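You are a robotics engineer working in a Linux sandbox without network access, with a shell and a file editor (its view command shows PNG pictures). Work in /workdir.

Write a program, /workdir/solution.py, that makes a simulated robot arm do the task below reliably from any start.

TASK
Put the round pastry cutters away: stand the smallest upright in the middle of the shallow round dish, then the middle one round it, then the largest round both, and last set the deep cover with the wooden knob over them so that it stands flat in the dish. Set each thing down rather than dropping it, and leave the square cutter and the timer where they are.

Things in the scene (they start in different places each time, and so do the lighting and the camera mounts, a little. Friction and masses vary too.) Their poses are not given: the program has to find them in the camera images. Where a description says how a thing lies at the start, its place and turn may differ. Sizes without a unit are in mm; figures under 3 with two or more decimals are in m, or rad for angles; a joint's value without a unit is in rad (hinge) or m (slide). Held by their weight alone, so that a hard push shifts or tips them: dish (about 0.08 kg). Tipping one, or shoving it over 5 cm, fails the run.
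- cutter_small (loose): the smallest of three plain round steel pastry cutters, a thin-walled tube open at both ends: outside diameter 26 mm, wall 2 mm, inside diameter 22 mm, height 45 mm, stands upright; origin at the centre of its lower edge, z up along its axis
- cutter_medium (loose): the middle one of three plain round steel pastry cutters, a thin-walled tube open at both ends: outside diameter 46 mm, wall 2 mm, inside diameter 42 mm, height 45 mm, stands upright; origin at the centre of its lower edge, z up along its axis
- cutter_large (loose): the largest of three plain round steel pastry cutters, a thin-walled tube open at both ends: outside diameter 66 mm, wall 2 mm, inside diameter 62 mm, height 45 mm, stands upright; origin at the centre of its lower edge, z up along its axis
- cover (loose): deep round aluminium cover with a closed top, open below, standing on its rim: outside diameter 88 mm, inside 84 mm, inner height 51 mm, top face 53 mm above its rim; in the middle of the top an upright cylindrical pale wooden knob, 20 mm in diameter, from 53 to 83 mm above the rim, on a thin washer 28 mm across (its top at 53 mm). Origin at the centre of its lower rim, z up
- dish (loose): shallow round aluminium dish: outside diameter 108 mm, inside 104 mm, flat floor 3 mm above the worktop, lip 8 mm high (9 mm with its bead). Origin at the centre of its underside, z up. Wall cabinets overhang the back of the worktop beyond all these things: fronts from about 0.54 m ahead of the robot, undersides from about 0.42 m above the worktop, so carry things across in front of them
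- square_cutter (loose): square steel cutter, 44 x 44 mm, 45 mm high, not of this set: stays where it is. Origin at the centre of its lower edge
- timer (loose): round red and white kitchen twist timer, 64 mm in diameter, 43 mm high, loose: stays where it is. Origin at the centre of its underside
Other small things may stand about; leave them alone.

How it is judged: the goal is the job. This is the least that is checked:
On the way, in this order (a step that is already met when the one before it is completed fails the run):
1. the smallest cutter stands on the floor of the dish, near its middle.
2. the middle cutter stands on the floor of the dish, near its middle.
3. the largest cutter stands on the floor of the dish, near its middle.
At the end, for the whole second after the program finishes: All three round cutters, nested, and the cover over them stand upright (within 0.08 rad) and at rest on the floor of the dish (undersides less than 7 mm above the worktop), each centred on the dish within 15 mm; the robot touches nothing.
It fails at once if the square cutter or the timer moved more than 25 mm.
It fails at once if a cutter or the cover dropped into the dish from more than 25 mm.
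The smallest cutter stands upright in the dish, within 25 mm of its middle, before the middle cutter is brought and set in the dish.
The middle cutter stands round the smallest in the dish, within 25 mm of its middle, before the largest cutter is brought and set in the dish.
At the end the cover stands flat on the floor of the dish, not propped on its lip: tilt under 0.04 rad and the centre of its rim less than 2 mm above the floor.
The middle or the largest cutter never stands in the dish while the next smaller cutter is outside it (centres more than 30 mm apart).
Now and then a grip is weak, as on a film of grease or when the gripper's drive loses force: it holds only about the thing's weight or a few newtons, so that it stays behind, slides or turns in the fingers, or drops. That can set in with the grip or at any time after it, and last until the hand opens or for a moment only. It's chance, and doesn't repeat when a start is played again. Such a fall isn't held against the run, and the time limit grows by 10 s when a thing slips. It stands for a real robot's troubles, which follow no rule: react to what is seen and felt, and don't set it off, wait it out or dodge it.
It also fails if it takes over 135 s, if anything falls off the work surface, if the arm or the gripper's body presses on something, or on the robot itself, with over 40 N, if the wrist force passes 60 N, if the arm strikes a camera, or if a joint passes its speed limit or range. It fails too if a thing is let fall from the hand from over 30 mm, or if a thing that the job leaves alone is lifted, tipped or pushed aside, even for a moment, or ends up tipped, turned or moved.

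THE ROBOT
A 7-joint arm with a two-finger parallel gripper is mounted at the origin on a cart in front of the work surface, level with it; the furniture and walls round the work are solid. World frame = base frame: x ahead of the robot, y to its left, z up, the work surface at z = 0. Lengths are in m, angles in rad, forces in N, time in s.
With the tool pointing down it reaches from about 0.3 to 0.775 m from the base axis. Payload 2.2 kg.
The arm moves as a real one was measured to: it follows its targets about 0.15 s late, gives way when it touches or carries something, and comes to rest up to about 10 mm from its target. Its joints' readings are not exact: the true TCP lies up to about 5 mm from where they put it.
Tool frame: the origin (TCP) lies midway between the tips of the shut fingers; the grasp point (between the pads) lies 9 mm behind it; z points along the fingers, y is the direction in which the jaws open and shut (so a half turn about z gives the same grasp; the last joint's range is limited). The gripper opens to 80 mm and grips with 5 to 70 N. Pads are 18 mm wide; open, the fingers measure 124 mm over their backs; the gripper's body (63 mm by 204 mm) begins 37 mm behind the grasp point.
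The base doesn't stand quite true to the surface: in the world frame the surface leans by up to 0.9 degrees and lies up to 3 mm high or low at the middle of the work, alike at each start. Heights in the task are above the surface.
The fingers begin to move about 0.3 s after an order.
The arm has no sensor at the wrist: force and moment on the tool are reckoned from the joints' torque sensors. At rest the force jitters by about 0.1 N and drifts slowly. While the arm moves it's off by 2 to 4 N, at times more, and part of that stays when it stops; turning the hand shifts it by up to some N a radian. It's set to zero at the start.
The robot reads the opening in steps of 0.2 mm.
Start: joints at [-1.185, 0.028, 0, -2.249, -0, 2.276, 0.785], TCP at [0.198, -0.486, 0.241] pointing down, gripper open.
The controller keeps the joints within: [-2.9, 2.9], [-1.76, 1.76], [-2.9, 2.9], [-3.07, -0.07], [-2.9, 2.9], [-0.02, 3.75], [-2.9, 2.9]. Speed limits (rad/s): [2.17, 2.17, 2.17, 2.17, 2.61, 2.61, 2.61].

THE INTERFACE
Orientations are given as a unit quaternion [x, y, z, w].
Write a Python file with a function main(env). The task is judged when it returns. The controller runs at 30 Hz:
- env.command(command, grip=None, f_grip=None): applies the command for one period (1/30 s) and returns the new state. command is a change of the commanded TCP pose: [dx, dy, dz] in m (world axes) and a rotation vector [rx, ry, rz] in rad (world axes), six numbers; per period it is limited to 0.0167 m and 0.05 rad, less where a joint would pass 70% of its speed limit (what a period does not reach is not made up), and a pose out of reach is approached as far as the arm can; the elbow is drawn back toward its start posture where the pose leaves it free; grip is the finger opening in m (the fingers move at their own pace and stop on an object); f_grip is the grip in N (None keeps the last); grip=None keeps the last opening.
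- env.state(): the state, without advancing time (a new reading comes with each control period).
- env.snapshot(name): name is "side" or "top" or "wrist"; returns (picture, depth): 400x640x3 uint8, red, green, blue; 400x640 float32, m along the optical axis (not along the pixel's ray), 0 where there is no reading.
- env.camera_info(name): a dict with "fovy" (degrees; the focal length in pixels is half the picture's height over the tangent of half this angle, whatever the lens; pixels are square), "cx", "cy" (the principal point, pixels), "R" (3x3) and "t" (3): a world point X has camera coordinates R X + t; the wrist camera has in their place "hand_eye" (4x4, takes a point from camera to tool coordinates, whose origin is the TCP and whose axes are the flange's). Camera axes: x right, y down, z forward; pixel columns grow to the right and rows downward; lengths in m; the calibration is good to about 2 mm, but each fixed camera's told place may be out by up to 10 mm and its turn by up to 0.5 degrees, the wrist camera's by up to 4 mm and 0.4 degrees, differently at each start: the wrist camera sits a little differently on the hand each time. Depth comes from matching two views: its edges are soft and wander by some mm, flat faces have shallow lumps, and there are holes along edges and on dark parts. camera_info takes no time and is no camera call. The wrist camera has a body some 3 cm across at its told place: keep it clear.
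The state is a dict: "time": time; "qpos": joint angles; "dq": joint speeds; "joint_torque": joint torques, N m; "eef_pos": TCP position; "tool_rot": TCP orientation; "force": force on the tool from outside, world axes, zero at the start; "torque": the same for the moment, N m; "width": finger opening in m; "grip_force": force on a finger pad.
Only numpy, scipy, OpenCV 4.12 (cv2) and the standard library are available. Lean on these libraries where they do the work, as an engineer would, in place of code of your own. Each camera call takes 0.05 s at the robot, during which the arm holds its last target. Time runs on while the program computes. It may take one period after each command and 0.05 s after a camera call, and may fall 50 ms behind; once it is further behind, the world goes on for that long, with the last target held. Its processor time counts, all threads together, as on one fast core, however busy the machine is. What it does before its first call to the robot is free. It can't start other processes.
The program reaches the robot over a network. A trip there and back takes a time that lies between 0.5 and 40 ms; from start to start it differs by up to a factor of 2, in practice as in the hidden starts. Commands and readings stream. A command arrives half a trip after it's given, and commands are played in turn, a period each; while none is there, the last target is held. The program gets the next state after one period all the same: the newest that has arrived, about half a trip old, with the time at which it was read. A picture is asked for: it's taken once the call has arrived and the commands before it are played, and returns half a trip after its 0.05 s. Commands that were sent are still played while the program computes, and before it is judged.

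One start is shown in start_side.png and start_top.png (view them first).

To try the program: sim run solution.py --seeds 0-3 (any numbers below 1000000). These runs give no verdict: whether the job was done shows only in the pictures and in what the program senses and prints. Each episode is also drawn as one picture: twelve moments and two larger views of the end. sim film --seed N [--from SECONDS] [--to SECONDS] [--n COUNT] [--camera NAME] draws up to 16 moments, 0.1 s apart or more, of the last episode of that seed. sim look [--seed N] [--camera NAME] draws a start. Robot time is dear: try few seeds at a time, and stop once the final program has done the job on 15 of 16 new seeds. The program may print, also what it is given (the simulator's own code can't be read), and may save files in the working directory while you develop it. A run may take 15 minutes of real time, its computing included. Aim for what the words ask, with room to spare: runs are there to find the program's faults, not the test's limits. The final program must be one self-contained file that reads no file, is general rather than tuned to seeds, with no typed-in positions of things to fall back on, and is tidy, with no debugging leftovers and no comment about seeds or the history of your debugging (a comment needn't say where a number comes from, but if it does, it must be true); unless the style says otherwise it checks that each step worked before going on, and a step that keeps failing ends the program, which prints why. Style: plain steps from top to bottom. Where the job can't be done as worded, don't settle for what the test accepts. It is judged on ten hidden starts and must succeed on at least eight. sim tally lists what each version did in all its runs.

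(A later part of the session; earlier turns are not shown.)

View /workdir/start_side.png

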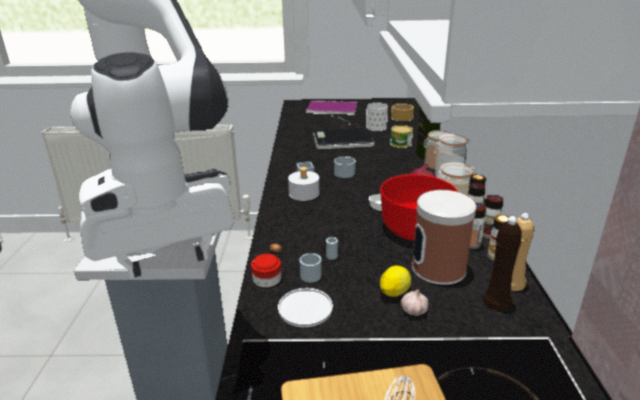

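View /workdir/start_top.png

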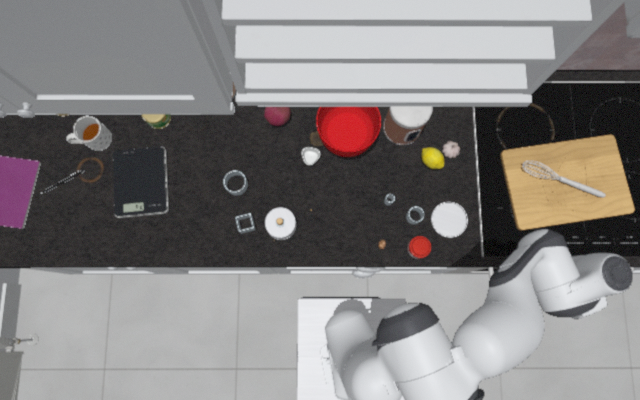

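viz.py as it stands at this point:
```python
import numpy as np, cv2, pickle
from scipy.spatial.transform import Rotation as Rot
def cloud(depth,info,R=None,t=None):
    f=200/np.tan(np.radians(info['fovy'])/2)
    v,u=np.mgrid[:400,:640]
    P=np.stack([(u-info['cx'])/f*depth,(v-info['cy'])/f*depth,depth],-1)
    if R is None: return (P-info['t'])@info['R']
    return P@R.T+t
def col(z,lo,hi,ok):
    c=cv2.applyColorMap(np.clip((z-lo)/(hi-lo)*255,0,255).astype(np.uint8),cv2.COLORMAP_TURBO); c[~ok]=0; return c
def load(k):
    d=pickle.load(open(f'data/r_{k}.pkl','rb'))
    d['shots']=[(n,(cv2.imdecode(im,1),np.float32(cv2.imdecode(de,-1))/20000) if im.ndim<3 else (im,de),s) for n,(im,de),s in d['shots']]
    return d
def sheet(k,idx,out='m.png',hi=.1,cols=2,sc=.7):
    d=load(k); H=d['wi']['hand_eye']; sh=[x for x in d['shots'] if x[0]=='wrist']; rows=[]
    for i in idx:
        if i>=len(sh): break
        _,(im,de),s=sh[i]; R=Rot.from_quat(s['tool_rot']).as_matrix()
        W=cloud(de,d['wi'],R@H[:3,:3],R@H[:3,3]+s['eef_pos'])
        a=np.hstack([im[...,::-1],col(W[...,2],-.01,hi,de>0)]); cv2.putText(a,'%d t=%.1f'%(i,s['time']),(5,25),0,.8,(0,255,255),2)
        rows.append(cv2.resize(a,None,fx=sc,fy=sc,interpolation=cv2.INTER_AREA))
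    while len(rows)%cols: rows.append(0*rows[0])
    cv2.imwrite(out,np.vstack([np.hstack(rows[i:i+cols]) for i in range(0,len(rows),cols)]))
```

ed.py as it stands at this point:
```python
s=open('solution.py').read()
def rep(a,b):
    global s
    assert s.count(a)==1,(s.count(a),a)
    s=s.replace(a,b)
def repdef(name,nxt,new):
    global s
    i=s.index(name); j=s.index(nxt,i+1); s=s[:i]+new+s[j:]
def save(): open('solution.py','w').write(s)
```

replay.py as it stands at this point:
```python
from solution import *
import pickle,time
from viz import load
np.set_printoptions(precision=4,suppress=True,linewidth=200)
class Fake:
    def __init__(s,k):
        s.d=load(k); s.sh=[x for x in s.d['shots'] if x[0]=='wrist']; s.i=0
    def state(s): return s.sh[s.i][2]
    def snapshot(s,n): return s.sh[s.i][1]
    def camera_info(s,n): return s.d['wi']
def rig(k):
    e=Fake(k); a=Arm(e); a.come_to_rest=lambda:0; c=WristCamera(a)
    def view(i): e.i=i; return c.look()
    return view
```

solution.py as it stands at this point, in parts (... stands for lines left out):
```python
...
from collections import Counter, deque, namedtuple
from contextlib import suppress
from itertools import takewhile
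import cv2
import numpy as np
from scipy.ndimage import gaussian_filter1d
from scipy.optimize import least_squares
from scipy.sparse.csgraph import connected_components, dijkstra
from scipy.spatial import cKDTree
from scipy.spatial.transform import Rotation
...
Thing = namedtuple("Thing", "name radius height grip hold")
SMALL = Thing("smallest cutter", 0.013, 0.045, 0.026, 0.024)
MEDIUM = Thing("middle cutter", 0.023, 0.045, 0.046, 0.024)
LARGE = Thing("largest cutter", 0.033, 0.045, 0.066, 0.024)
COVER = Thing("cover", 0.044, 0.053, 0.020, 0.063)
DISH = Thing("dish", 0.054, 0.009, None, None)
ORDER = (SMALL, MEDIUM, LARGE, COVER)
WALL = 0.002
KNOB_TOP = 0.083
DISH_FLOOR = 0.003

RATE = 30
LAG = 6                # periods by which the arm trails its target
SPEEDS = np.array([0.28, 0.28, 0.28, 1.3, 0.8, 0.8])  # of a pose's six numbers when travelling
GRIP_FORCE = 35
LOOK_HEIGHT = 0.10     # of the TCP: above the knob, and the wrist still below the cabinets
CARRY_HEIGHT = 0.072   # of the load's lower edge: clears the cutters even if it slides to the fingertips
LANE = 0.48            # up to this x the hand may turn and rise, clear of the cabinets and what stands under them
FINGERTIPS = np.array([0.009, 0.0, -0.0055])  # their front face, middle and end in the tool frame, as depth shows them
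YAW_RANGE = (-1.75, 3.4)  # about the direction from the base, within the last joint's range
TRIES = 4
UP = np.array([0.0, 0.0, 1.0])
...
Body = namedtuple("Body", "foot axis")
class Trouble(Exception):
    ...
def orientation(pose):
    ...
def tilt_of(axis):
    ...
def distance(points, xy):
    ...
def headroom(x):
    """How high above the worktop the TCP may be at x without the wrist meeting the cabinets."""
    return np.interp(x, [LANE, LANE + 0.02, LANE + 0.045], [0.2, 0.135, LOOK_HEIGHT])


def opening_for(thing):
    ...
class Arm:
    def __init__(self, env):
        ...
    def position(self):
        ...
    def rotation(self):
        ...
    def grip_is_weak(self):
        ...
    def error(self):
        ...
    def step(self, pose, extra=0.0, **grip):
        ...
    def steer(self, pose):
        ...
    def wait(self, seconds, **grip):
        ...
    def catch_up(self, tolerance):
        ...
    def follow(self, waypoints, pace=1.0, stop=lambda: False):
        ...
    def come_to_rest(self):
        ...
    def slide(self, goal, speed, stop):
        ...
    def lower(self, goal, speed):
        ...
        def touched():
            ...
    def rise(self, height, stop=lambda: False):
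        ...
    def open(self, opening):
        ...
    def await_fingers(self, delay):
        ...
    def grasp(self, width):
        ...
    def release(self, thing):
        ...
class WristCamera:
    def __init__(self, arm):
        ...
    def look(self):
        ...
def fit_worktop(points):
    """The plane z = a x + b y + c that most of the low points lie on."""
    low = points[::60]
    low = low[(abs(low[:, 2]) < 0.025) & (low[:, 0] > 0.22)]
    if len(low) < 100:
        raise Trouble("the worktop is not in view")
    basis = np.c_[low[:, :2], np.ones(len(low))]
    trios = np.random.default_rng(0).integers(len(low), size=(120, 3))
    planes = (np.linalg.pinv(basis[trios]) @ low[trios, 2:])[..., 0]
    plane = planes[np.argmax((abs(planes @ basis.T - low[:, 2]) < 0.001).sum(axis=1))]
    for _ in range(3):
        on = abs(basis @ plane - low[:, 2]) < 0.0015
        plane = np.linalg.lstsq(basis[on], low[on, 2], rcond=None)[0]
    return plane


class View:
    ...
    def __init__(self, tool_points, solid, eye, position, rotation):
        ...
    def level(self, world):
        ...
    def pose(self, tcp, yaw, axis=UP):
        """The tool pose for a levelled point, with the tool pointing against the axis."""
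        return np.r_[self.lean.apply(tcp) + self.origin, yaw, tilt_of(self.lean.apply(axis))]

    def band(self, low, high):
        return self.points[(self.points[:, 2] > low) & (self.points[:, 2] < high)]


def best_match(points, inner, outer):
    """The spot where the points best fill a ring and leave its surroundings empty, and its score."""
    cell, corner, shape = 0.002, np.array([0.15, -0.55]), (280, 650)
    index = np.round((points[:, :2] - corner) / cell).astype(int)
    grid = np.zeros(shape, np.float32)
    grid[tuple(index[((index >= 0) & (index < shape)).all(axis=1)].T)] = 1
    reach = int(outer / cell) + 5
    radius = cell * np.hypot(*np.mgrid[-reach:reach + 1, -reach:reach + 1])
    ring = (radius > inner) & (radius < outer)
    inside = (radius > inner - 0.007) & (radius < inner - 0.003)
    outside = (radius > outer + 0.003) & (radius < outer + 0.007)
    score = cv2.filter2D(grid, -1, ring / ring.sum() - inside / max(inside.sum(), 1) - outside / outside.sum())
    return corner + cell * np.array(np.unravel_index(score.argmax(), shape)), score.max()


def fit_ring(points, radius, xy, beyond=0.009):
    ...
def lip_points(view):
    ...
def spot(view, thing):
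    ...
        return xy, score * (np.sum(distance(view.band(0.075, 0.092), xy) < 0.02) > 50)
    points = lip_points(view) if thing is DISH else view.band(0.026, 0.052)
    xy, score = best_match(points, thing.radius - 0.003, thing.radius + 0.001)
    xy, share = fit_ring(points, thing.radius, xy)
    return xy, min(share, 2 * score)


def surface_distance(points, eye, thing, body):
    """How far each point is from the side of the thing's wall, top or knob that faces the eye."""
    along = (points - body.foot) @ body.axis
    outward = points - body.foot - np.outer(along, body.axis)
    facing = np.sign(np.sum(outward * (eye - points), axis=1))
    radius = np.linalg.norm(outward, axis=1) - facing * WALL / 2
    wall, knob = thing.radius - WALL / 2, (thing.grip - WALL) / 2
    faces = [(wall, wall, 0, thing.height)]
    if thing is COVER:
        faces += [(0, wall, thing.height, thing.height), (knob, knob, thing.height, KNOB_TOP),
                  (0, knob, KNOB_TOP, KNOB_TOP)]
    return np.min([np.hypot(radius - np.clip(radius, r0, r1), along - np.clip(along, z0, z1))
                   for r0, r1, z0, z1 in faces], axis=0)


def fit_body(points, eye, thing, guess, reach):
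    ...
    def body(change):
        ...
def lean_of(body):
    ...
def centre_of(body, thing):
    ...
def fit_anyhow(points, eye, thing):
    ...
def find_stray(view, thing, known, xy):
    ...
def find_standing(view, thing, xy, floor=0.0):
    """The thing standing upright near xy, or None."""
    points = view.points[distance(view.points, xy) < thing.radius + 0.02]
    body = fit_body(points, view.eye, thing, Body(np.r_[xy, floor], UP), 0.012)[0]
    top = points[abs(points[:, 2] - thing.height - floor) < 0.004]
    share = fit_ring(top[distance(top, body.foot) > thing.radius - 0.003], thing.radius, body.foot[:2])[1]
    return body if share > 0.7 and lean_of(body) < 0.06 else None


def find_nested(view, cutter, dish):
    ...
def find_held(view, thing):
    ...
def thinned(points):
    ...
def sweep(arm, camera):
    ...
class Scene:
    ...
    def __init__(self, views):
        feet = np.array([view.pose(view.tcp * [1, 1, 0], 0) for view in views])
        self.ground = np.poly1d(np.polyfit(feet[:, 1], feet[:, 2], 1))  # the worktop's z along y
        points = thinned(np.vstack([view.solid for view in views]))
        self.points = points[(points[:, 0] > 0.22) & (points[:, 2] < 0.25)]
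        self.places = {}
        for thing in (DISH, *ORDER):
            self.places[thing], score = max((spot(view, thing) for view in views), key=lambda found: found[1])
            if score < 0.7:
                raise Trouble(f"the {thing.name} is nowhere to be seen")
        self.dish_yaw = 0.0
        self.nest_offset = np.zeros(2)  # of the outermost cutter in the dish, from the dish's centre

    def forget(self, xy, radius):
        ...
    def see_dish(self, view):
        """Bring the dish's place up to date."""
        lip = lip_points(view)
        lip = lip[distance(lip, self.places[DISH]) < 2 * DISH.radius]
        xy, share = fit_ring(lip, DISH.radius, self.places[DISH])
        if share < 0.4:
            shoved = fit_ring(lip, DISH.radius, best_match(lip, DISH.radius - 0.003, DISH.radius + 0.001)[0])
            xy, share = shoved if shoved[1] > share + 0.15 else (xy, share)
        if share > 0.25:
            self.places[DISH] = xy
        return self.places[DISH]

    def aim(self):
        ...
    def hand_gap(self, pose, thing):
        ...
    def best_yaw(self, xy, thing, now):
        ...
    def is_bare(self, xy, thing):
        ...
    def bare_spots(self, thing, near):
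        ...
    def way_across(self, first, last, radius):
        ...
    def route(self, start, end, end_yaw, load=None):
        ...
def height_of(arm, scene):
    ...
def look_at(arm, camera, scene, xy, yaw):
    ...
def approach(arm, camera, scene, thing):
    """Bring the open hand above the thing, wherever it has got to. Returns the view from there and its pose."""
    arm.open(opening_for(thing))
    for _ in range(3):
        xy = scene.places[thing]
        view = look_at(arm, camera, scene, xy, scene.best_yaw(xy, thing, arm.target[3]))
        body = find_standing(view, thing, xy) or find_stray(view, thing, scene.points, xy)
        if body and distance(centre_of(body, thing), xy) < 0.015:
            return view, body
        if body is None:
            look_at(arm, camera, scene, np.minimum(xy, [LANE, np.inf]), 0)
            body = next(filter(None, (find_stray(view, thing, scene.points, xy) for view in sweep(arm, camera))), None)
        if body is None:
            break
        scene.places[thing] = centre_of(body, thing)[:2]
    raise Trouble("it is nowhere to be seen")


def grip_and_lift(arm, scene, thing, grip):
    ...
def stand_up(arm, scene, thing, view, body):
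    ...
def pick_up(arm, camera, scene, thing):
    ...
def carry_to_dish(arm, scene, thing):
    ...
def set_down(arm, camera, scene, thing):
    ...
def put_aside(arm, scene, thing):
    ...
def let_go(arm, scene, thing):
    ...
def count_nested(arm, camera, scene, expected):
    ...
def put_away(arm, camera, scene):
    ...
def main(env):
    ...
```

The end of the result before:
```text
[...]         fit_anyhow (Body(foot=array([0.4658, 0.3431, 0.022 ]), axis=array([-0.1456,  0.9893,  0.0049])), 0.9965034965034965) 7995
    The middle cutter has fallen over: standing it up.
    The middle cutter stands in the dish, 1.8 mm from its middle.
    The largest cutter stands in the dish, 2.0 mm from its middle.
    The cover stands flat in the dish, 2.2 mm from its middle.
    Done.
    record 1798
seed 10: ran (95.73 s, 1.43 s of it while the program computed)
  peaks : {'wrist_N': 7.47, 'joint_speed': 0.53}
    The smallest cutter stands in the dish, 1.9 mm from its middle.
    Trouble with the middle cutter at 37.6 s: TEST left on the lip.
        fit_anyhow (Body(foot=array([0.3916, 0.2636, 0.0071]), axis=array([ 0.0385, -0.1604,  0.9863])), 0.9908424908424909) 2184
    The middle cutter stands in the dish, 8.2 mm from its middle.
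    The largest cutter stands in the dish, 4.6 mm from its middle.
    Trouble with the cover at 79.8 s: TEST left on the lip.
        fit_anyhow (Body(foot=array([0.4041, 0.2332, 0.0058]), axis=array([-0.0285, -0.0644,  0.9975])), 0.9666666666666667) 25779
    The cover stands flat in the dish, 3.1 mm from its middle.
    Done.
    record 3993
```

```bash
cd /workdir; grep -A45 "middle cutter at" last.txt; python3 -c "
from viz import *
sheet('3993',range(12,24),hi=.13,cols=3,sc=.5)"
```

View /workdir/m.png

```text
    Trouble with the middle cutter at 37.6 s: TEST left on the lip.
        see_dish [0.3978 0.2214]
        find_nested [ 0.0022 -0.0109]
        find_nested None
        best_yaw middle cutter [0.3911 0.265 ] yaw -0.75 gap 0.020
        find_standing None
        fit_anyhow (Body(foot=array([0.3916, 0.2636, 0.0071]), axis=array([ 0.0385, -0.1604,  0.9863])), 0.9908424908424909) 2184
        lower 42.5 False [ 0.0012  0.0031 -0.0017]
        lower 43.6 False [-0.0014 -0.0009 -0.0011]
        best_yaw middle cutter [0.3992 0.2145] yaw -0.76 gap 0.020
        find_held [-0.0019 -0.0003  0.0237] [ 0.0035  0.0139 -0.9999] foot [0.4036 0.2168 0.0692]
        see_dish [0.3974 0.2215]
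        lower 47.8 False [-0.0021 -0.001   0.0025]
        find_held [-0.0017 -0.0004  0.0239] [-0.0017  0.0175 -0.9998] foot [0.3953 0.2127 0.0574]
        see_dish [0.3974 0.2216]
        lower 49.5 False [ 0.0007  0.0005 -0.0013]
        find_held [-0.0021  0.0003  0.0233] [ 0.0075 -0.0036 -1.    ] foot [0.3995 0.2154 0.0129]
        see_dish [0.397  0.2225]
        lower 50.6 True [-0.0001 -0.0001  0.0073]
        see_dish [0.3982 0.2214]
        find_nested [ 0.0018 -0.0108]
        find_nested [ 0.0031 -0.0076]
    The middle cutter stands in the dish, 8.2 mm from its middle.
        best_yaw largest cutter [0.4911 0.283 ] yaw -1.13 gap 0.020
        find_standing Body(foot=array([ 0.4938,  0.287 , -0.0001]), axis=array([-0.0075,  0.0034,  1.    ]))
        lower 56.5 False [-0.001  -0.001  -0.0004]
        lower 57.7 False [-0.0007 -0.0016 -0.0012]
        best_yaw largest cutter [0.3997 0.2175] yaw -1.15 gap 0.020
        find_held [-0.0013  0.0003  0.0248] [-0.0095 -0.0042 -0.9999] foot [0.3989 0.2173 0.0697]
        see_dish [0.398  0.2214]
        lower 61.8 False [ 0.0003 -0.0004 -0.0002]
        find_held [-0.0012  0.0004  0.0249] [-0.0139 -0.0103 -0.9999] foot [0.3997 0.2165 0.0565]
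        see_dish [0.3976 0.2219]
        lower 63.1 False [ 0.0006  0.0002 -0.0007]
        find_held [-0.0017  0.0008  0.0244] [-0.0021 -0.0187 -0.9998] foot [0.4004 0.2192 0.0132]
        see_dish [0.3972 0.2229]
        lower 64.2 True [-0.0003  0.0017  0.0071]
        see_dish [0.3981 0.2219]
        find_nested [ 0.0018 -0.0116]
        find_nested [ 0.0031 -0.0086]
        find_nested [ 0.0033 -0.0032]
    The largest cutter stands in the dish, 4.6 mm from its middle.
        best_yaw cover [ 0.51  -0.144] yaw 0.27 gap 0.020
        find_standing Body(foot=array([ 0.5091, -0.1443, -0.0002]), axis=array([-0.    ,  0.0028,  1.    ]))
        lower 70.3 False [ 0.003   0.0011 -0.0009]
        lower 71.5 False [-0.0016 -0.0004 -0.0012]
```

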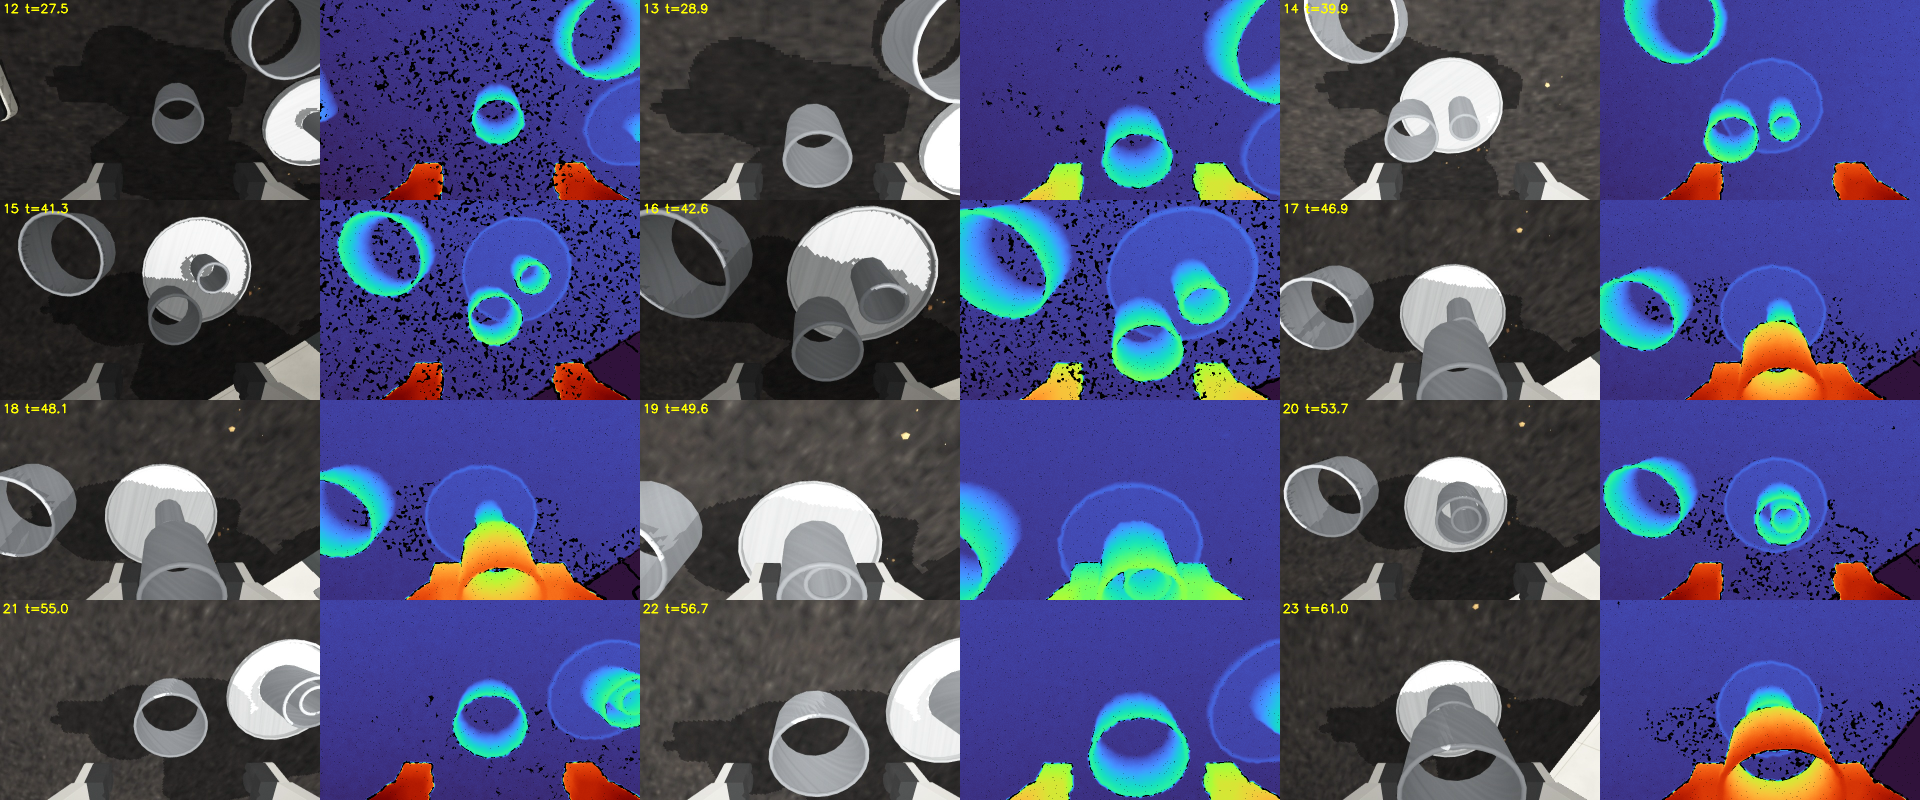

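```bash
cd /workdir; python3 - <<'E'
from ed import *
rep('''def best_match(points, inner, outer):
    """The spot where the points best fill a ring and leave its surroundings empty, and its score."""''','''def ring_matches(points, inner, outer):
    """The three spots where the points best fill a ring and leave its surroundings empty, each with its score."""''')
rep('''    return corner + cell * np.array(np.unravel_index(score.argmax(), shape)), score.max()
''','''    for _ in range(3):
        _, best, _, (column, row) = cv2.minMaxLoc(score)
        yield corner + cell * np.array([row, column]), best
        cv2.circle(score, (column, row), reach, -1, cv2.FILLED)
''')
repdef("def spot(","def surface_distance",'''def sightings(view, thing):
    """Places in the view where the thing may stand upright, each with how well it matches (1 at best)."""
    if thing is COVER:
        knob = view.band(KNOB_TOP - 0.008, KNOB_TOP + 0.009)
        for xy, score in ring_matches(view.band(thing.height - 0.006, KNOB_TOP + 0.012), -1, thing.radius - 0.001):
            yield xy, score * (np.sum(distance(knob, xy) < 0.02) > 50)
    else:
        points = lip_points(view) if thing is DISH else view.band(0.026, thing.height + 0.007)
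        for xy, score in ring_matches(points, thing.radius - 0.003, thing.radius + 0.001):
            xy, share = fit_ring(points, thing.radius, xy)
            yield xy, min(share, 2 * score)


''')
rep("""max((spot(view, thing) for view in views), key=lambda found: found[1])""","""max((found for view in views for found in sightings(view, thing)),
                                            key=lambda found: found[1])""")
rep("""            shoved = fit_ring(lip, DISH.radius, best_match(lip, DISH.radius - 0.003, DISH.radius + 0.001)[0])
""","""            shoved = fit_ring(lip, DISH.radius, next(ring_matches(lip, DISH.radius - 0.003, DISH.radius + 0.001))[0])
""")
rep("LOOK_HEIGHT = 0.10     # of the TCP: above the knob, and the wrist still below the cabinets","LOOK_HEIGHT = 0.11     # of the empty hand's TCP: well above the knob")
rep("[0.2, 0.135, LOOK_HEIGHT]","[0.2, 0.135, 0.1]")
rep("return body if share > 0.7 and lean_of(body) < 0.06","return body if share > 0.8 and lean_of(body) < 0.06")
save()
E
cat > t5.py <<'E'
from replay import *
import glob
for f in sorted(glob.glob('data/r_*')):
  k=f[7:11]
  if k in ('5917','9151','8520','8662'): continue
  V=rig(k); vs=[V(i) for i in range(1,6)]; out=[]; t=time.time()
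  for th in (DISH,*ORDER):
    F=[x for v in vs for x in sightings(v,th)]; xy,s=max(F,key=lambda f:f[1])
    out.append('%.2f/%.2f'%(s,max(f[1] for f in F if distance(f[0],xy)>.02)))
  print(k,out,'%.1f'%(time.time()-t))
E
python3 t5.py; cat solution.py; awk 'length>120' solution.py
```

```text
1410 ['1.00/0.52', '1.00/0.46', '1.00/0.58', '1.00/0.25', '1.00/0.14'] 2.2
1768 ['1.00/0.48', '1.00/0.46', '1.00/0.58', '1.00/0.30', '1.00/0.15'] 2.0
1798 ['1.00/0.58', '1.00/0.50', '1.00/0.67', '1.00/0.32', '0.97/0.14'] 1.9
2161 ['1.00/0.58', '1.00/0.46', '0.96/0.67', '1.00/0.34', '0.99/0.13'] 2.2
3993 ['1.00/0.30', '1.00/0.46', '1.00/0.67', '1.00/0.25', '0.98/0.15'] 2.3
5487 ['1.00/0.51', '1.00/0.42', '1.00/0.62', '1.00/0.25', '0.99/0.13'] 2.4
6825 ['1.00/0.48', '1.00/0.50', '0.96/0.67', '1.00/0.25', '0.99/0.15'] 2.1
7705 ['1.00/0.44', '1.00/0.42', '1.00/0.58', '1.00/0.29', '1.00/0.14'] 2.6
9157 ['1.00/0.40', '1.00/0.46', '1.00/0.62', '1.00/0.33', '0.99/0.13'] 2.3
9616 ['1.00/0.48', '1.00/0.46', '1.00/0.67', '1.00/0.33', '0.98/0.13'] 2.3
9774 ['1.00/0.21', '1.00/0.46', '1.00/0.67', '1.00/0.38', '0.96/0.13'] 1.9
"""Nest three round pastry cutters in the dish and set the cover over them.

The wrist camera's depth picture is the only means of finding things. A tool pose is six
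numbers: x, y, z of the TCP, the yaw, and the tilt from straight down (about world x and y).
"""
from collections import Counter, deque, namedtuple
from contextlib import suppress
from itertools import takewhile

import cv2
import numpy as np
from scipy.ndimage import gaussian_filter1d
from scipy.optimize import least_squares
from scipy.sparse.csgraph import connected_components, dijkstra
from scipy.spatial import cKDTree
from scipy.spatial.transform import Rotation

# grip: the diameter between the pads; hold: the TCP's height above the thing's lower edge
Thing = namedtuple("Thing", "name radius height grip hold")
SMALL = Thing("smallest cutter", 0.013, 0.045, 0.026, 0.024)
MEDIUM = Thing("middle cutter", 0.023, 0.045, 0.046, 0.024)
LARGE = Thing("largest cutter", 0.033, 0.045, 0.066, 0.024)
COVER = Thing("cover", 0.044, 0.053, 0.020, 0.063)
DISH = Thing("dish", 0.054, 0.009, None, None)
ORDER = (SMALL, MEDIUM, LARGE, COVER)
WALL = 0.002
KNOB_TOP = 0.083
DISH_FLOOR = 0.003

RATE = 30
LAG = 6                # periods by which the arm trails its target
SPEEDS = np.array([0.28, 0.28, 0.28, 1.3, 0.8, 0.8])  # of a pose's six numbers when travelling
GRIP_FORCE = 35
LOOK_HEIGHT = 0.11     # of the empty hand's TCP: well above the knob
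CARRY_HEIGHT = 0.072   # of the load's lower edge: clears the cutters even if it slides to the fingertips
LANE = 0.48            # up to this x the hand may turn and rise, clear of the cabinets and what stands under them
FINGERTIPS = np.array([0.009, 0.0, -0.0055])  # their front face, middle and end in the tool frame, as depth shows them
YAW_RANGE = (-1.75, 3.4)  # about the direction from the base, within the last joint's range
TRIES = 4
UP = np.array([0.0, 0.0, 1.0])

# A thing's pose: the centre of its lower edge (x, y, height above the worktop) and its axis
Body = namedtuple("Body", "foot axis")


class Trouble(Exception):
    """A step did not work."""


def orientation(pose):
    return Rotation.from_rotvec([pose[4], pose[5], 0]) * Rotation.from_euler("ZX", [pose[3], np.pi])


def tilt_of(axis):
    """The rotation about x and y that takes the vertical to this axis."""
    return Rotation.align_vectors([axis], [UP])[0].as_rotvec()[:2]


def distance(points, xy):
    return np.linalg.norm(points[..., :2] - xy[:2], axis=-1)


def headroom(x):
    """How high above the worktop the TCP may be at x without the wrist meeting the cabinets."""
    return np.interp(x, [LANE, LANE + 0.02, LANE + 0.045], [0.2, 0.135, 0.1])


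def opening_for(thing):
    return min(0.08, thing.grip + 0.022)


# ------------------------------------------------------------------ the arm

class Arm:
    def __init__(self, env):
        self.env = env
        self.state = env.state()
        ahead = self.rotation.apply([1, 0, 0])
        self.target = np.r_[self.position, np.arctan2(ahead[1], ahead[0]), 0, 0]
        self.trail = deque([self.target] * LAG, maxlen=LAG)
        self.held_width = None
        self.heading = 0  # 1 going up, -1 going down, 0 travelling
        self.preload = 0

    @property
    def position(self):
        return self.state["eef_pos"]

    @property
    def rotation(self):
        return Rotation.from_quat(self.state["tool_rot"])

    def grip_is_weak(self):
        return self.state["grip_force"] < 0.25 * GRIP_FORCE

    def error(self):
        """From where the tool is to where it should be by now: shift and rotation vector."""
        due = self.trail[0]
        return np.r_[due[:3] - self.position, (orientation(due) * self.rotation.inv()).as_rotvec()]

    def step(self, pose, extra=0.0, **grip):
        change = np.r_[pose[:3] - self.target[:3], (orientation(pose) * orientation(self.target).inv()).as_rotvec()]
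        # The joints' slack is taken up at once when the heading changes, or the tool would swing off the vertical.
        x, y = pose[:2] / np.linalg.norm(pose[:2])
        shift = np.clip(self.heading - self.preload, -0.5, 0.5)
        self.preload += shift
        change += shift * np.array([-0.007 * x, -0.007 * y, 0.004, -0.019 * y, 0.019 * x, 0])
        self.state = self.env.command(change + extra, **grip)
        self.target = pose
        self.trail.append(pose)
        if self.held_width and self.state["width"] < self.held_width - 0.004:
            self.held_width = None
            raise Trouble("it slipped out of the fingers")

    def steer(self, pose):
        """A step that also works off the error which friction in the joints leaves."""
        self.step(pose, 0.09 * self.error())

    def wait(self, seconds, **grip):
        for _ in range(round(seconds * RATE)):
            self.step(self.target, **grip)

    def catch_up(self, tolerance):
        """Stay at the target while the arm is far from it, as when a joint could not turn fast enough."""
        for _ in range(3 * RATE):
            if np.linalg.norm(self.error() * [1, 1, 1, 0.15, 0.15, 0.15]) < tolerance:
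                return
            self.steer(self.target)
        raise Trouble("the arm does not reach its target")

    def follow(self, waypoints, pace=1.0, stop=lambda: False):
        """Move smoothly along the waypoints. True if `stop` cut the move short."""
        self.heading = 0
        poses = np.vstack([self.target, waypoints])
        legs = np.diff(poses, axis=0) / (pace * SPEEDS)
        times = np.r_[0, np.cumsum(np.linalg.norm(legs, axis=1))]
        ticks = np.arange(-7, times[-1] * RATE + 8) / RATE
        poses = np.column_stack([np.interp(ticks, times, column) for column in poses.T])
        for pose in gaussian_filter1d(poses, 3.5, axis=0, mode="nearest", truncate=2):
            self.step(pose)
            self.catch_up(0.03)
            if stop():
                return True
        self.wait(LAG / RATE)
        self.catch_up(0.012)
        return False

    def come_to_rest(self):
        for _ in range(RATE // 2):
            before = self.position
            self.step(self.target)
            if np.linalg.norm(self.position - before) < 0.0003:
                break

    def slide(self, goal, speed, stop):
        """Line up with the goal and go straight up or down to it, slower while off the line.

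        True if `stop` cut the move short.
        """
        self.heading = np.sign(goal[2] - self.target[2])
        pace, arrived = 0.0, 0
        for _ in range(8 * RATE):
            way = goal - self.target
            arrived += np.allclose(way, 0)
            if arrived > LAG - 2:
                break
            on_line = np.interp(distance(self.position, goal), [0.0025, 0.005, 0.009], [1, 0.2, 0.02])
            pace = min(pace + 0.006, speed * on_line, 0.015 + 4 * abs(way[2]))
            limit = np.array([0.03, 0.03, pace, 0.4, 0.4, 0.4]) / RATE
            self.steer(self.target + np.clip(way, -limit, limit))
            if stop():
                return True
        return False

    def lower(self, goal, speed):
        """Go down to the goal. True if something pushed back first; the arm then stops pressing."""
        forces = deque(maxlen=RATE)

        def touched():
            forces.append(self.state["force"][2])
            return forces[-1] > np.median(forces) + 3.5

        # The force reading can jump by itself, so a touch well above the goal counts only if it repeats.
        last_touch = np.inf
        while self.slide(goal, speed, touched):
            self.step(np.r_[self.target[:2], self.position[2], self.target[3:]])
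            self.trail.extend([self.target] * LAG)
            if not goal[2] + 0.01 < self.position[2] < last_touch - 0.002:
                return True
            last_touch = self.position[2]
            self.wait(0.2)
            forces.clear()
        return False

    def rise(self, height, stop=lambda: False):
        return self.slide(self.target + np.r_[height * UP, 0, 0, 0], 0.09, stop)

    def open(self, opening):
        self.held_width = None
        self.step(self.target, grip=opening, f_grip=GRIP_FORCE)

    def await_fingers(self, delay):
        self.wait(delay)
        widths = deque(maxlen=4)
        for _ in range(2 * RATE):
            self.step(self.target)
            widths.append(self.state["width"])
            if len(widths) == widths.maxlen and np.ptp(widths) < 0.0005:
                break

    def grasp(self, width):
        self.step(self.target, grip=0.0, f_grip=GRIP_FORCE)
        for _ in range(9):  # until the fingers start to move
            self.steer(self.target)
        self.await_fingers(0.1)
        if abs(self.state["width"] - width) > 0.004:
            raise Trouble(f"the fingers closed to {1000 * self.state['width']:.0f} mm")
        self.held_width = self.state["width"]

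    def release(self, thing):
        self.open(opening_for(thing))
        self.await_fingers(0.4)


# ------------------------------------------------------------------ seeing

class WristCamera:
    def __init__(self, arm):
        self.arm = arm
        info = arm.env.camera_info("wrist")
        self.focal = 200 / np.tan(np.radians(info["fovy"]) / 2)
        row, column = np.mgrid[:400, :640]
        rays = np.dstack([column - info["cx"], row - info["cy"], np.full(row.shape, self.focal)]) / self.focal
        self.rays = rays @ info["hand_eye"][:3, :3].T
        self.eye = info["hand_eye"][:3, 3].copy()
        # The open fingertips are in the picture, and show how far off the camera's told place is.
        depth = arm.env.snapshot("wrist")[1]
        points = self.rays * depth[..., None] + self.eye
        tips = points[(depth > 0) & (points[..., 2] < 0.015)]
        left, right = tips[tips[:, 1] < 0, 1], tips[tips[:, 1] > 0, 1]
        front, middle = np.percentile(tips[:, 0], 90), (np.percentile(left, 99) + np.percentile(right, 1)) / 2
        end = np.percentile(tips[abs(tips[:, 0] - front) < 0.0015, 2], 98)
        self.eye -= np.clip([front, middle, end] - FINGERTIPS, -0.004, 0.004)

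    def look(self):
        self.arm.come_to_rest()
        depth = self.arm.env.snapshot("wrist")[1]
        self.arm.state = self.arm.env.state()
        tool = self.rays * depth[..., None] + self.eye
        fingers = ((depth > 0) & (tool[..., 2] < 0.003) & (abs(tool[..., 0]) < 0.016)
                   & (abs(tool[..., 1]) > self.arm.state["width"] / 2))
        good = (depth > 0) & (depth < 0.7) & (cv2.dilate(np.uint8(fingers), np.ones((21, 21))) == 0)
        # Where the depth jumps, it is smeared over points that lie in mid-air.
        jump = cv2.dilate(depth, np.ones((3, 3))) + cv2.dilate(np.where(depth > 0, -depth, -9), np.ones((3, 3)))
        solid = jump < 8 * depth / self.focal
        return View(tool[good], solid[good], self.eye, self.arm.position, self.arm.rotation)


def fit_worktop(points):
    """The plane z = a x + b y + c that most of the low points lie on."""
    low = points[::60]
    low = low[(abs(low[:, 2]) < 0.025) & (low[:, 0] > 0.22)]
    if len(low) < 100:
        raise Trouble("the worktop is not in view")
    basis = np.c_[low[:, :2], np.ones(len(low))]
    trios = np.random.default_rng(0).integers(len(low), size=(120, 3))
    planes = (np.linalg.pinv(basis[trios]) @ low[trios, 2:])[..., 0]
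    plane = planes[np.argmax((abs(planes @ basis.T - low[:, 2]) < 0.001).sum(axis=1))]
    for _ in range(3):
        on = abs(basis @ plane - low[:, 2]) < 0.0015
        plane = np.linalg.lstsq(basis[on], low[on, 2], rcond=None)[0]
    return plane


class View:
    """One wrist picture as points, levelled so that the worktop in it is z = 0."""

    def __init__(self, tool_points, solid, eye, position, rotation):
        world = tool_points @ rotation.as_matrix().T + position
        a, b, c = fit_worktop(world)
        self.lean = Rotation.from_rotvec([b, -a, 0])
        self.origin = np.r_[0, 0, c]
        points = self.level(world)
        self.points = points[points[:, 2] > 0.005]
        self.solid = points[solid & (points[:, 2] > 0.012)]
        self.eye = self.level(rotation.apply(eye) + position)
        self.tcp = self.level(position)
        self.tool = self.lean.inv() * rotation

    def level(self, world):
        return (world - self.origin) @ self.lean.as_matrix()

    def pose(self, tcp, yaw, axis=UP):
        """The tool pose for a levelled point, with the tool pointing against the axis."""
        return np.r_[self.lean.apply(tcp) + self.origin, yaw, tilt_of(self.lean.apply(axis))]

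    def band(self, low, high):
        return self.points[(self.points[:, 2] > low) & (self.points[:, 2] < high)]


def ring_matches(points, inner, outer):
    """The three spots where the points best fill a ring and leave its surroundings empty, each with its score."""
    cell, corner, shape = 0.002, np.array([0.15, -0.55]), (280, 650)
    index = np.round((points[:, :2] - corner) / cell).astype(int)
    grid = np.zeros(shape, np.float32)
    grid[tuple(index[((index >= 0) & (index < shape)).all(axis=1)].T)] = 1
    reach = int(outer / cell) + 5
    radius = cell * np.hypot(*np.mgrid[-reach:reach + 1, -reach:reach + 1])
    ring = (radius > inner) & (radius < outer)
    inside = (radius > inner - 0.007) & (radius < inner - 0.003)
    outside = (radius > outer + 0.003) & (radius < outer + 0.007)
    score = cv2.filter2D(grid, -1, ring / ring.sum() - inside / max(inside.sum(), 1) - outside / outside.sum())
    for _ in range(3):
        _, best, _, (column, row) = cv2.minMaxLoc(score)
        yield corner + cell * np.array([row, column]), best
        cv2.circle(score, (column, row), reach, -1, cv2.FILLED)


def fit_ring(points, radius, xy, beyond=0.009):
    """The centre of an upright thin wall near xy, and the share of the way round on which it is found.

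    Points up to `beyond` outside the wall count against it, which tells a round cutter from the square one.
    """
    radius -= WALL / 2
    for reach in (beyond, 0.004):
        wall = points[abs(distance(points, xy) - radius) < reach]
        if len(wall) < 30:
            return xy, 0.0
        wall = wall[::1 + len(wall) // 1500]
        xy = least_squares(lambda centre: distance(wall, centre) - radius, xy, loss="cauchy", f_scale=0.0015).x
< truncated lines 342-513 >
...points = self.points[distance(self.points, xy) > radius]

    def see_dish(self, view):
        """Bring the dish's place up to date."""
        lip = lip_points(view)
        lip = lip[distance(lip, self.places[DISH]) < 2 * DISH.radius]
        xy, share = fit_ring(lip, DISH.radius, self.places[DISH])
        if share < 0.4:
            shoved = fit_ring(lip, DISH.radius, next(ring_matches(lip, DISH.radius - 0.003, DISH.radius + 0.001))[0])
            xy, share = shoved if shoved[1] > share + 0.15 else (xy, share)
        if share > 0.25:
            self.places[DISH] = xy
        return self.places[DISH]

    def aim(self):
        """Where the next thing goes: round the nest so far, and as near the dish's centre as that safely allows."""
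        return self.places[DISH] + self.nest_offset * max(0.5, 1 - 0.004 / (np.linalg.norm(self.nest_offset) + 1e-9))

    def hand_gap(self, pose, thing):
        """The least distance between the hand and anything outside the thing it grips, up to 20 mm."""
        away = distance(self.points, pose)
        local = (self.points[(away > thing.radius) & (away < 0.3)] - pose[:3]) @ orientation(pose).as_matrix()
        boxes = [((0, 0, -0.03), (0.011, opening_for(thing) / 2 + 0.018, 0.03)),  # fingers
                 ((0, 0, -0.096), (0.032, 0.102, 0.05)),                          # gripper's body
                 ((0.081, -0.012, -0.124), (0.02, 0.02, 0.05)),                   # camera
                 ((0, 0, -0.21), (0.05, 0.05, 0.09))]                             # wrist
        return min(np.linalg.norm(np.maximum(abs(local - centre) - half, 0), axis=1).min(initial=0.02)
                   for centre, half in boxes)

    def best_yaw(self, xy, thing, now):
        """The yaw with room to grip or set down the thing at xy, and not far from the present one."""
        yaws = np.arctan2(xy[1], xy[0]) + np.arange(*YAW_RANGE, 0.1)
        gaps = np.array([self.hand_gap(np.r_[xy, thing.hold - 0.002, yaw, 0, 0], thing) for yaw in yaws])
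        return yaws[np.argmax(gaps - 0.002 * abs(yaws - now) - 0.001 * abs(yaws))]

    def is_bare(self, xy, thing):
        """Is there room on the worktop to stand the thing at xy?"""
        return (distance(self.points, xy).min() > thing.radius + 0.02
                and distance(self.places[DISH], xy) > DISH.radius + thing.radius + 0.015)

    def bare_spots(self, thing, near):
        """Places in easy reach with room for the thing, the nearest first."""
        spots = np.mgrid[0.36:LANE:0.02, -0.3:0.46:0.02].reshape(2, -1).T
        return (xy for xy in spots[np.argsort(distance(spots, near))]
                if np.linalg.norm(xy) > 0.4 and self.is_bare(xy, thing))

    def way_across(self, first, last, radius):
        """A path along the lane that keeps a load over bare worktop where it can, so that a slip does no harm."""
        grid = np.mgrid[0.28:LANE + 0.005:0.01, -0.42:0.62:0.01].reshape(2, -1).T
        tall = self.points[self.points[:, 2] > CARRY_HEIGHT - 0.012]
        cost = (1 + np.interp(cKDTree(self.points[:, :2]).query(grid)[0] - radius, [0, 0.025], [5, 0])
                + np.interp(cKDTree(tall[:, :2]).query(grid)[0] - radius, [0.015, 0.04], [40, 0])
                + np.interp(np.linalg.norm(grid, axis=1), [0.32, 0.37], [10, 0])  # the inner limit of reach
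                + np.interp(grid[:, 0], [0.29, 0.35], [5, 0]))                    # the worktop's front edge
        steps = cKDTree(grid).sparse_distance_matrix(cKDTree(grid), 0.023).multiply(cost).tocsr()
        before = dijkstra(steps, indices=distance(grid, first).argmin(), return_predecessors=True)[1]
        nodes = [distance(grid, last).argmin()]
        while before[nodes[-1]] >= 0:
            nodes.append(before[nodes[-1]])
        return np.vstack([first, grid[nodes[-2:0:-1]], last])

    def route(self, start, end, end_yaw, load=None):
        """Waypoints from a pose to above a spot: out to the lane, across while turning, and in."""
        first, last = np.minimum([start[:2], end], [LANE, np.inf])
        across = self.way_across(first, last, load.radius) if load else np.linspace(first, last, 10)
        xy = np.vstack([np.linspace(start[:2], first, 5)[1:], across, np.linspace(last, end, 5)[1:]])
        yaw = np.r_[[start[3]] * 4, np.linspace(start[3], end_yaw, len(across)), [end_yaw] * 4]
        height = LOOK_HEIGHT
        if load:
            below = cKDTree(xy).query(self.points[:, :2])[0] < load.radius + 0.015
            height = max(CARRY_HEIGHT, self.points[below, 2].max(initial=0) + 0.012) + load.hold
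        z = self.ground(xy[:, 1]) + np.minimum(height, headroom(xy[:, 0]))
        return np.c_[xy, z, yaw, np.zeros((len(xy), 2))]


# ------------------------------------------------------------------ the steps

def height_of(arm, scene):
    return arm.target[2] - scene.ground(arm.target[1])


def look_at(arm, camera, scene, xy, yaw):
    """Bring the empty hand above a spot and take a picture."""
    waypoints = scene.route(arm.target, xy, yaw)
    if height_of(arm, scene) > LOOK_HEIGHT + 0.08:
        waypoints = waypoints[-5:]  # from high up, straight to where the route leaves the lane
    arm.follow(waypoints)
    return camera.look()


def approach(arm, camera, scene, thing):
    """Bring the open hand above the thing, wherever it has got to. Returns the view from there and its pose."""
    arm.open(opening_for(thing))
    for _ in range(3):
        xy = scene.places[thing]
        view = look_at(arm, camera, scene, xy, scene.best_yaw(xy, thing, arm.target[3]))
        body = find_standing(view, thing, xy) or find_stray(view, thing, scene.points, xy)
        if body and distance(centre_of(body, thing), xy) < 0.015:
            return view, body
        if body is None:
            look_at(arm, camera, scene, np.minimum(xy, [LANE, np.inf]), 0)
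            body = next(filter(None, (find_stray(view, thing, scene.points, xy) for view in sweep(arm, camera))), None)
        if body is None:
            break
        scene.places[thing] = centre_of(body, thing)[:2]
    raise Trouble("it is nowhere to be seen")


def grip_and_lift(arm, scene, thing, grip):
    """Go down to the grip pose, take hold and lift. A grip that feels weak is put back and given up."""
    if arm.lower(grip, 0.06) and arm.position[2] > grip[2] + 0.005:
        raise Trouble("the hand met something on its way down")
    arm.grasp(thing.grip)
    lift = min(CARRY_HEIGHT - 0.01, headroom(grip[0]) - height_of(arm, scene))
    if arm.grip_is_weak() or arm.rise(lift, stop=arm.grip_is_weak):
        arm.lower(grip, 0.1)
        arm.release(thing)
        raise Trouble("the grip is weak")


def stand_up(arm, scene, thing, view, body):
    """Grip a fallen cutter at a slant, swing it upright and stand it on bare worktop."""
    if thing is COVER:
        raise Trouble("it has fallen over, and is too wide to grip but by its knob")
    slant = min(lean_of(body), 0.96)  # between the hand's axis and the cutter's
    grips = []
    for foot, axis in (body, (body.foot + thing.height * body.axis, -body.axis)):
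        tilt, yaw = np.arccos(axis[2]) - slant, np.arctan2(axis[1], axis[0])
        azimuth = np.arctan2(foot[1], foot[0])
        yaw = azimuth + YAW_RANGE[0] + (yaw - azimuth - YAW_RANGE[0]) % (2 * np.pi)
        if tilt < 0.7 and yaw - azimuth < YAW_RANGE[1] + 0.2:
            hand = Rotation.from_euler("ZY", [yaw, tilt]).apply(UP)
            grips.append(np.r_[foot + 0.03 * axis - 0.004 * hand, yaw, tilt_of(hand)])
    # It is set down with the hand pointing sideways, as the wrist can't bend that far outward.
    stands = (np.r_[xy, 0.028, yaw, slant * np.sin(yaw), -slant * np.cos(yaw)]
              for xy in scene.bare_spots(thing, body.foot)
              for yaw in np.arctan2(xy[1], xy[0]) + np.array([1.57, -1.57]))
    stand = next((pose for pose in stands if scene.hand_gap(pose, thing) > 0.015), None)
    grip = max(grips, key=lambda pose: scene.hand_gap(pose, thing) - 0.002 * abs(pose[3] - arm.target[3]), default=None)
    if grip is None or stand is None or scene.hand_gap(grip, thing) < 0.003:
        raise Trouble("it has fallen over, with no room to stand it up")
    grip = view.pose(grip[:3], grip[3], orientation(grip).apply(-UP))
    arm.follow(scene.route(arm.target, grip[:2], grip[3]))
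    arm.follow(np.r_[arm.target[:4], grip[4:]], pace=0.6)
    grip_and_lift(arm, scene, thing, grip)
    arm.follow(scene.route(arm.target, stand[:2], stand[3], thing._replace(radius=0.04, hold=0.04)), pace=0.7)
    arm.follow(np.r_[arm.target[:4], stand[4:]], pace=0.6)
    stand[2] += scene.ground(stand[1])
    arm.lower(stand + np.r_[0.01 * UP, 0, 0, 0], 0.07)
    arm.lower(stand - np.r_[0.01 * UP, 0, 0, 0], 0.02)
    arm.release(thing)
    arm.rise(LOOK_HEIGHT - height_of(arm, scene))
    arm.follow(np.r_[arm.target[:4], 0, 0], pace=0.6)
    scene.places[thing] = stand[:2]


def pick_up(arm, camera, scene, thing):
    view, body = approach(arm, camera, scene, thing)
    if lean_of(body) > 0.5:
        print(f"The {thing.name} has fallen over: standing it up.")
        stand_up(arm, scene, thing, view, body)
        view, body = approach(arm, camera, scene, thing)
        if lean_of(body) > 0.5:
            raise Trouble("it did not stay upright")
    yaw, axis = arm.target[3], body.axis if lean_of(body) > 0.06 else UP
    # Measure it again with the fingertips just above it.
    arm.lower(view.pose(body.foot + thing.hold * body.axis + 0.032 * UP, yaw, axis), 0.08)
    view = camera.look()
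    body = fit_body(view.points[distance(view.points, body.foot) < 0.08][::4], view.eye, thing, body, 0.008)[0]
    grip_and_lift(arm, scene, thing, view.pose(body.foot + thing.hold * body.axis, yaw, axis))


def carry_to_dish(arm, scene, thing):
    scene.dish_yaw = scene.best_yaw(scene.aim(), thing, arm.target[3])
    if arm.follow(scene.route(arm.target, scene.aim(), scene.dish_yaw, thing), pace=0.8,
                  stop=lambda: arm.grip_is_weak() and scene.is_bare(arm.target, thing)):
        raise Trouble("the grip has weakened on the way")


def set_down(arm, camera, scene, thing):
    """Lower the thing into the dish in stages, before each of which it and the dish are measured in one picture."""
    for _ in range(2):
        for height, speed in ((0.055, 0.06), (0.011, 0.06), (-0.007, 0.02)):
            view = camera.look()
            held = find_held(view, thing)
            scene.see_dish(view)
            # The hand's axis, and the TCP, with which the thing would stand upright at the aim.
            axis = (Rotation.from_rotvec([*tilt_of(held.axis), 0]).inv() * view.tool).apply(-UP)
            turn = orientation(np.r_[0, 0, 0, scene.dish_yaw, tilt_of(axis)]) * view.tool.inv()
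            tcp = np.r_[scene.aim(), DISH_FLOOR] + turn.apply(view.tcp - held.foot)
            if arm.lower(view.pose(tcp + height * UP, scene.dish_yaw, axis), speed):
                break
        short = view.level(arm.position)[2] - tcp[2]
        if short < 0.003:
            return
        print(f"The {thing.name} stopped {1000 * short:.0f} mm above the dish's floor: lifting it again.")
        arm.rise(max(0.01, 0.065 - short))
    raise Trouble("it does not go down into the dish")


def put_aside(arm, scene, thing):
    """Stand what is still in the hand on bare worktop, here or nearby."""
    if not scene.is_bare(arm.target, thing):
        xy = next(scene.bare_spots(thing, arm.target), None)
        if xy is not None:
            arm.rise(max(0.005, CARRY_HEIGHT - 0.01 + thing.hold - height_of(arm, scene)))
            arm.follow(scene.route(arm.target, xy, scene.best_yaw(xy, thing, arm.target[3]), thing), pace=0.8)
    for height, speed in ((0.012, 0.1), (-0.008, 0.025)):
        if arm.lower(np.r_[arm.target[:2], scene.ground(arm.target[1]) + thing.hold + height, arm.target[3:]], speed):
            break


def let_go(arm, scene, thing):
    """Open the fingers and draw them up off the thing."""
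    scene.places[thing] = arm.position[:2]
    arm.release(thing)
    if height_of(arm, scene) < thing.hold + 0.025:
        arm.rise(thing.hold + 0.033 - height_of(arm, scene))


def count_nested(arm, camera, scene, expected):
    """Look into the dish: how many of the first `expected` things stand there as they should?"""
    view = look_at(arm, camera, scene, scene.places[DISH], scene.dish_yaw)
    dish = scene.see_dish(view)
    if expected == len(ORDER):
        cover = find_standing(view, COVER, dish, DISH_FLOOR)
        if cover and lean_of(cover) < 0.02 and cover.foot[2] < DISH_FLOOR + 0.0015:
            print(f"The cover stands flat in the dish, {1000 * distance(cover.foot, dish):.1f} mm from its middle.")
            return expected
        if np.sum(distance(view.band(0.056, 0.12), dish) < DISH.radius) > 1000:
            return expected - 1  # it lies askew over the cutters and hides them
    centres = list(takewhile(lambda xy: xy is not None,
                             (find_nested(view, cutter, dish) for cutter in ORDER[:min(expected, 3)])))
    if len(centres) == expected and distance(centres[-1], dish) > 0.009:
        centres.pop()  # too far off the middle: to be set down again
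    if len(centres) == expected:
        print(f"The {ORDER[expected - 1].name} stands in the dish, "
              f"{1000 * distance(centres[-1], dish):.1f} mm from its middle.")
    scene.forget(dish, DISH.radius)
    scene.nest_offset = centres[-1] - dish if centres else np.zeros(2)
    if centres:
        nest = view.solid[distance(view.solid, centres[-1]) < ORDER[len(centres) - 1].radius + 0.003]
        scene.points = np.vstack([scene.points, thinned(nest)])
    return len(centres)


def put_away(arm, camera, scene):
    nested, tries = 0, Counter()
    while nested < len(ORDER):
        thing = ORDER[nested]
        if tries[thing] == TRIES:
            raise Trouble(f"the {thing.name} is not in its place after {TRIES} tries")
        if tries[thing] == 0:
            scene.forget(scene.places[thing], thing.radius + 0.014)
        tries[thing] += 1

        try:
            pick_up(arm, camera, scene, thing)
            carry_to_dish(arm, scene, thing)
            set_down(arm, camera, scene, thing)
        except Trouble as trouble:
            print(f"Trouble with the {thing.name} at {arm.state['time']:.1f} s: {trouble}.")
            if arm.held_width:
                with suppress(Trouble):  # if it slips meanwhile, the next try looks for it
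                    put_aside(arm, scene, thing)
        let_go(arm, scene, thing)

        if distance(arm.position, scene.places[DISH]) < DISH.radius + thing.radius + 0.03:
            nested = count_nested(arm, camera, scene, nested + 1)


def main(env):
    arm = Arm(env)
    camera = WristCamera(arm)
    try:
        scene = Scene(sweep(arm, camera))
        put_away(arm, camera, scene)
        print("Done.")
    except Trouble as trouble:
        print(f"Giving up: {trouble}.")
```

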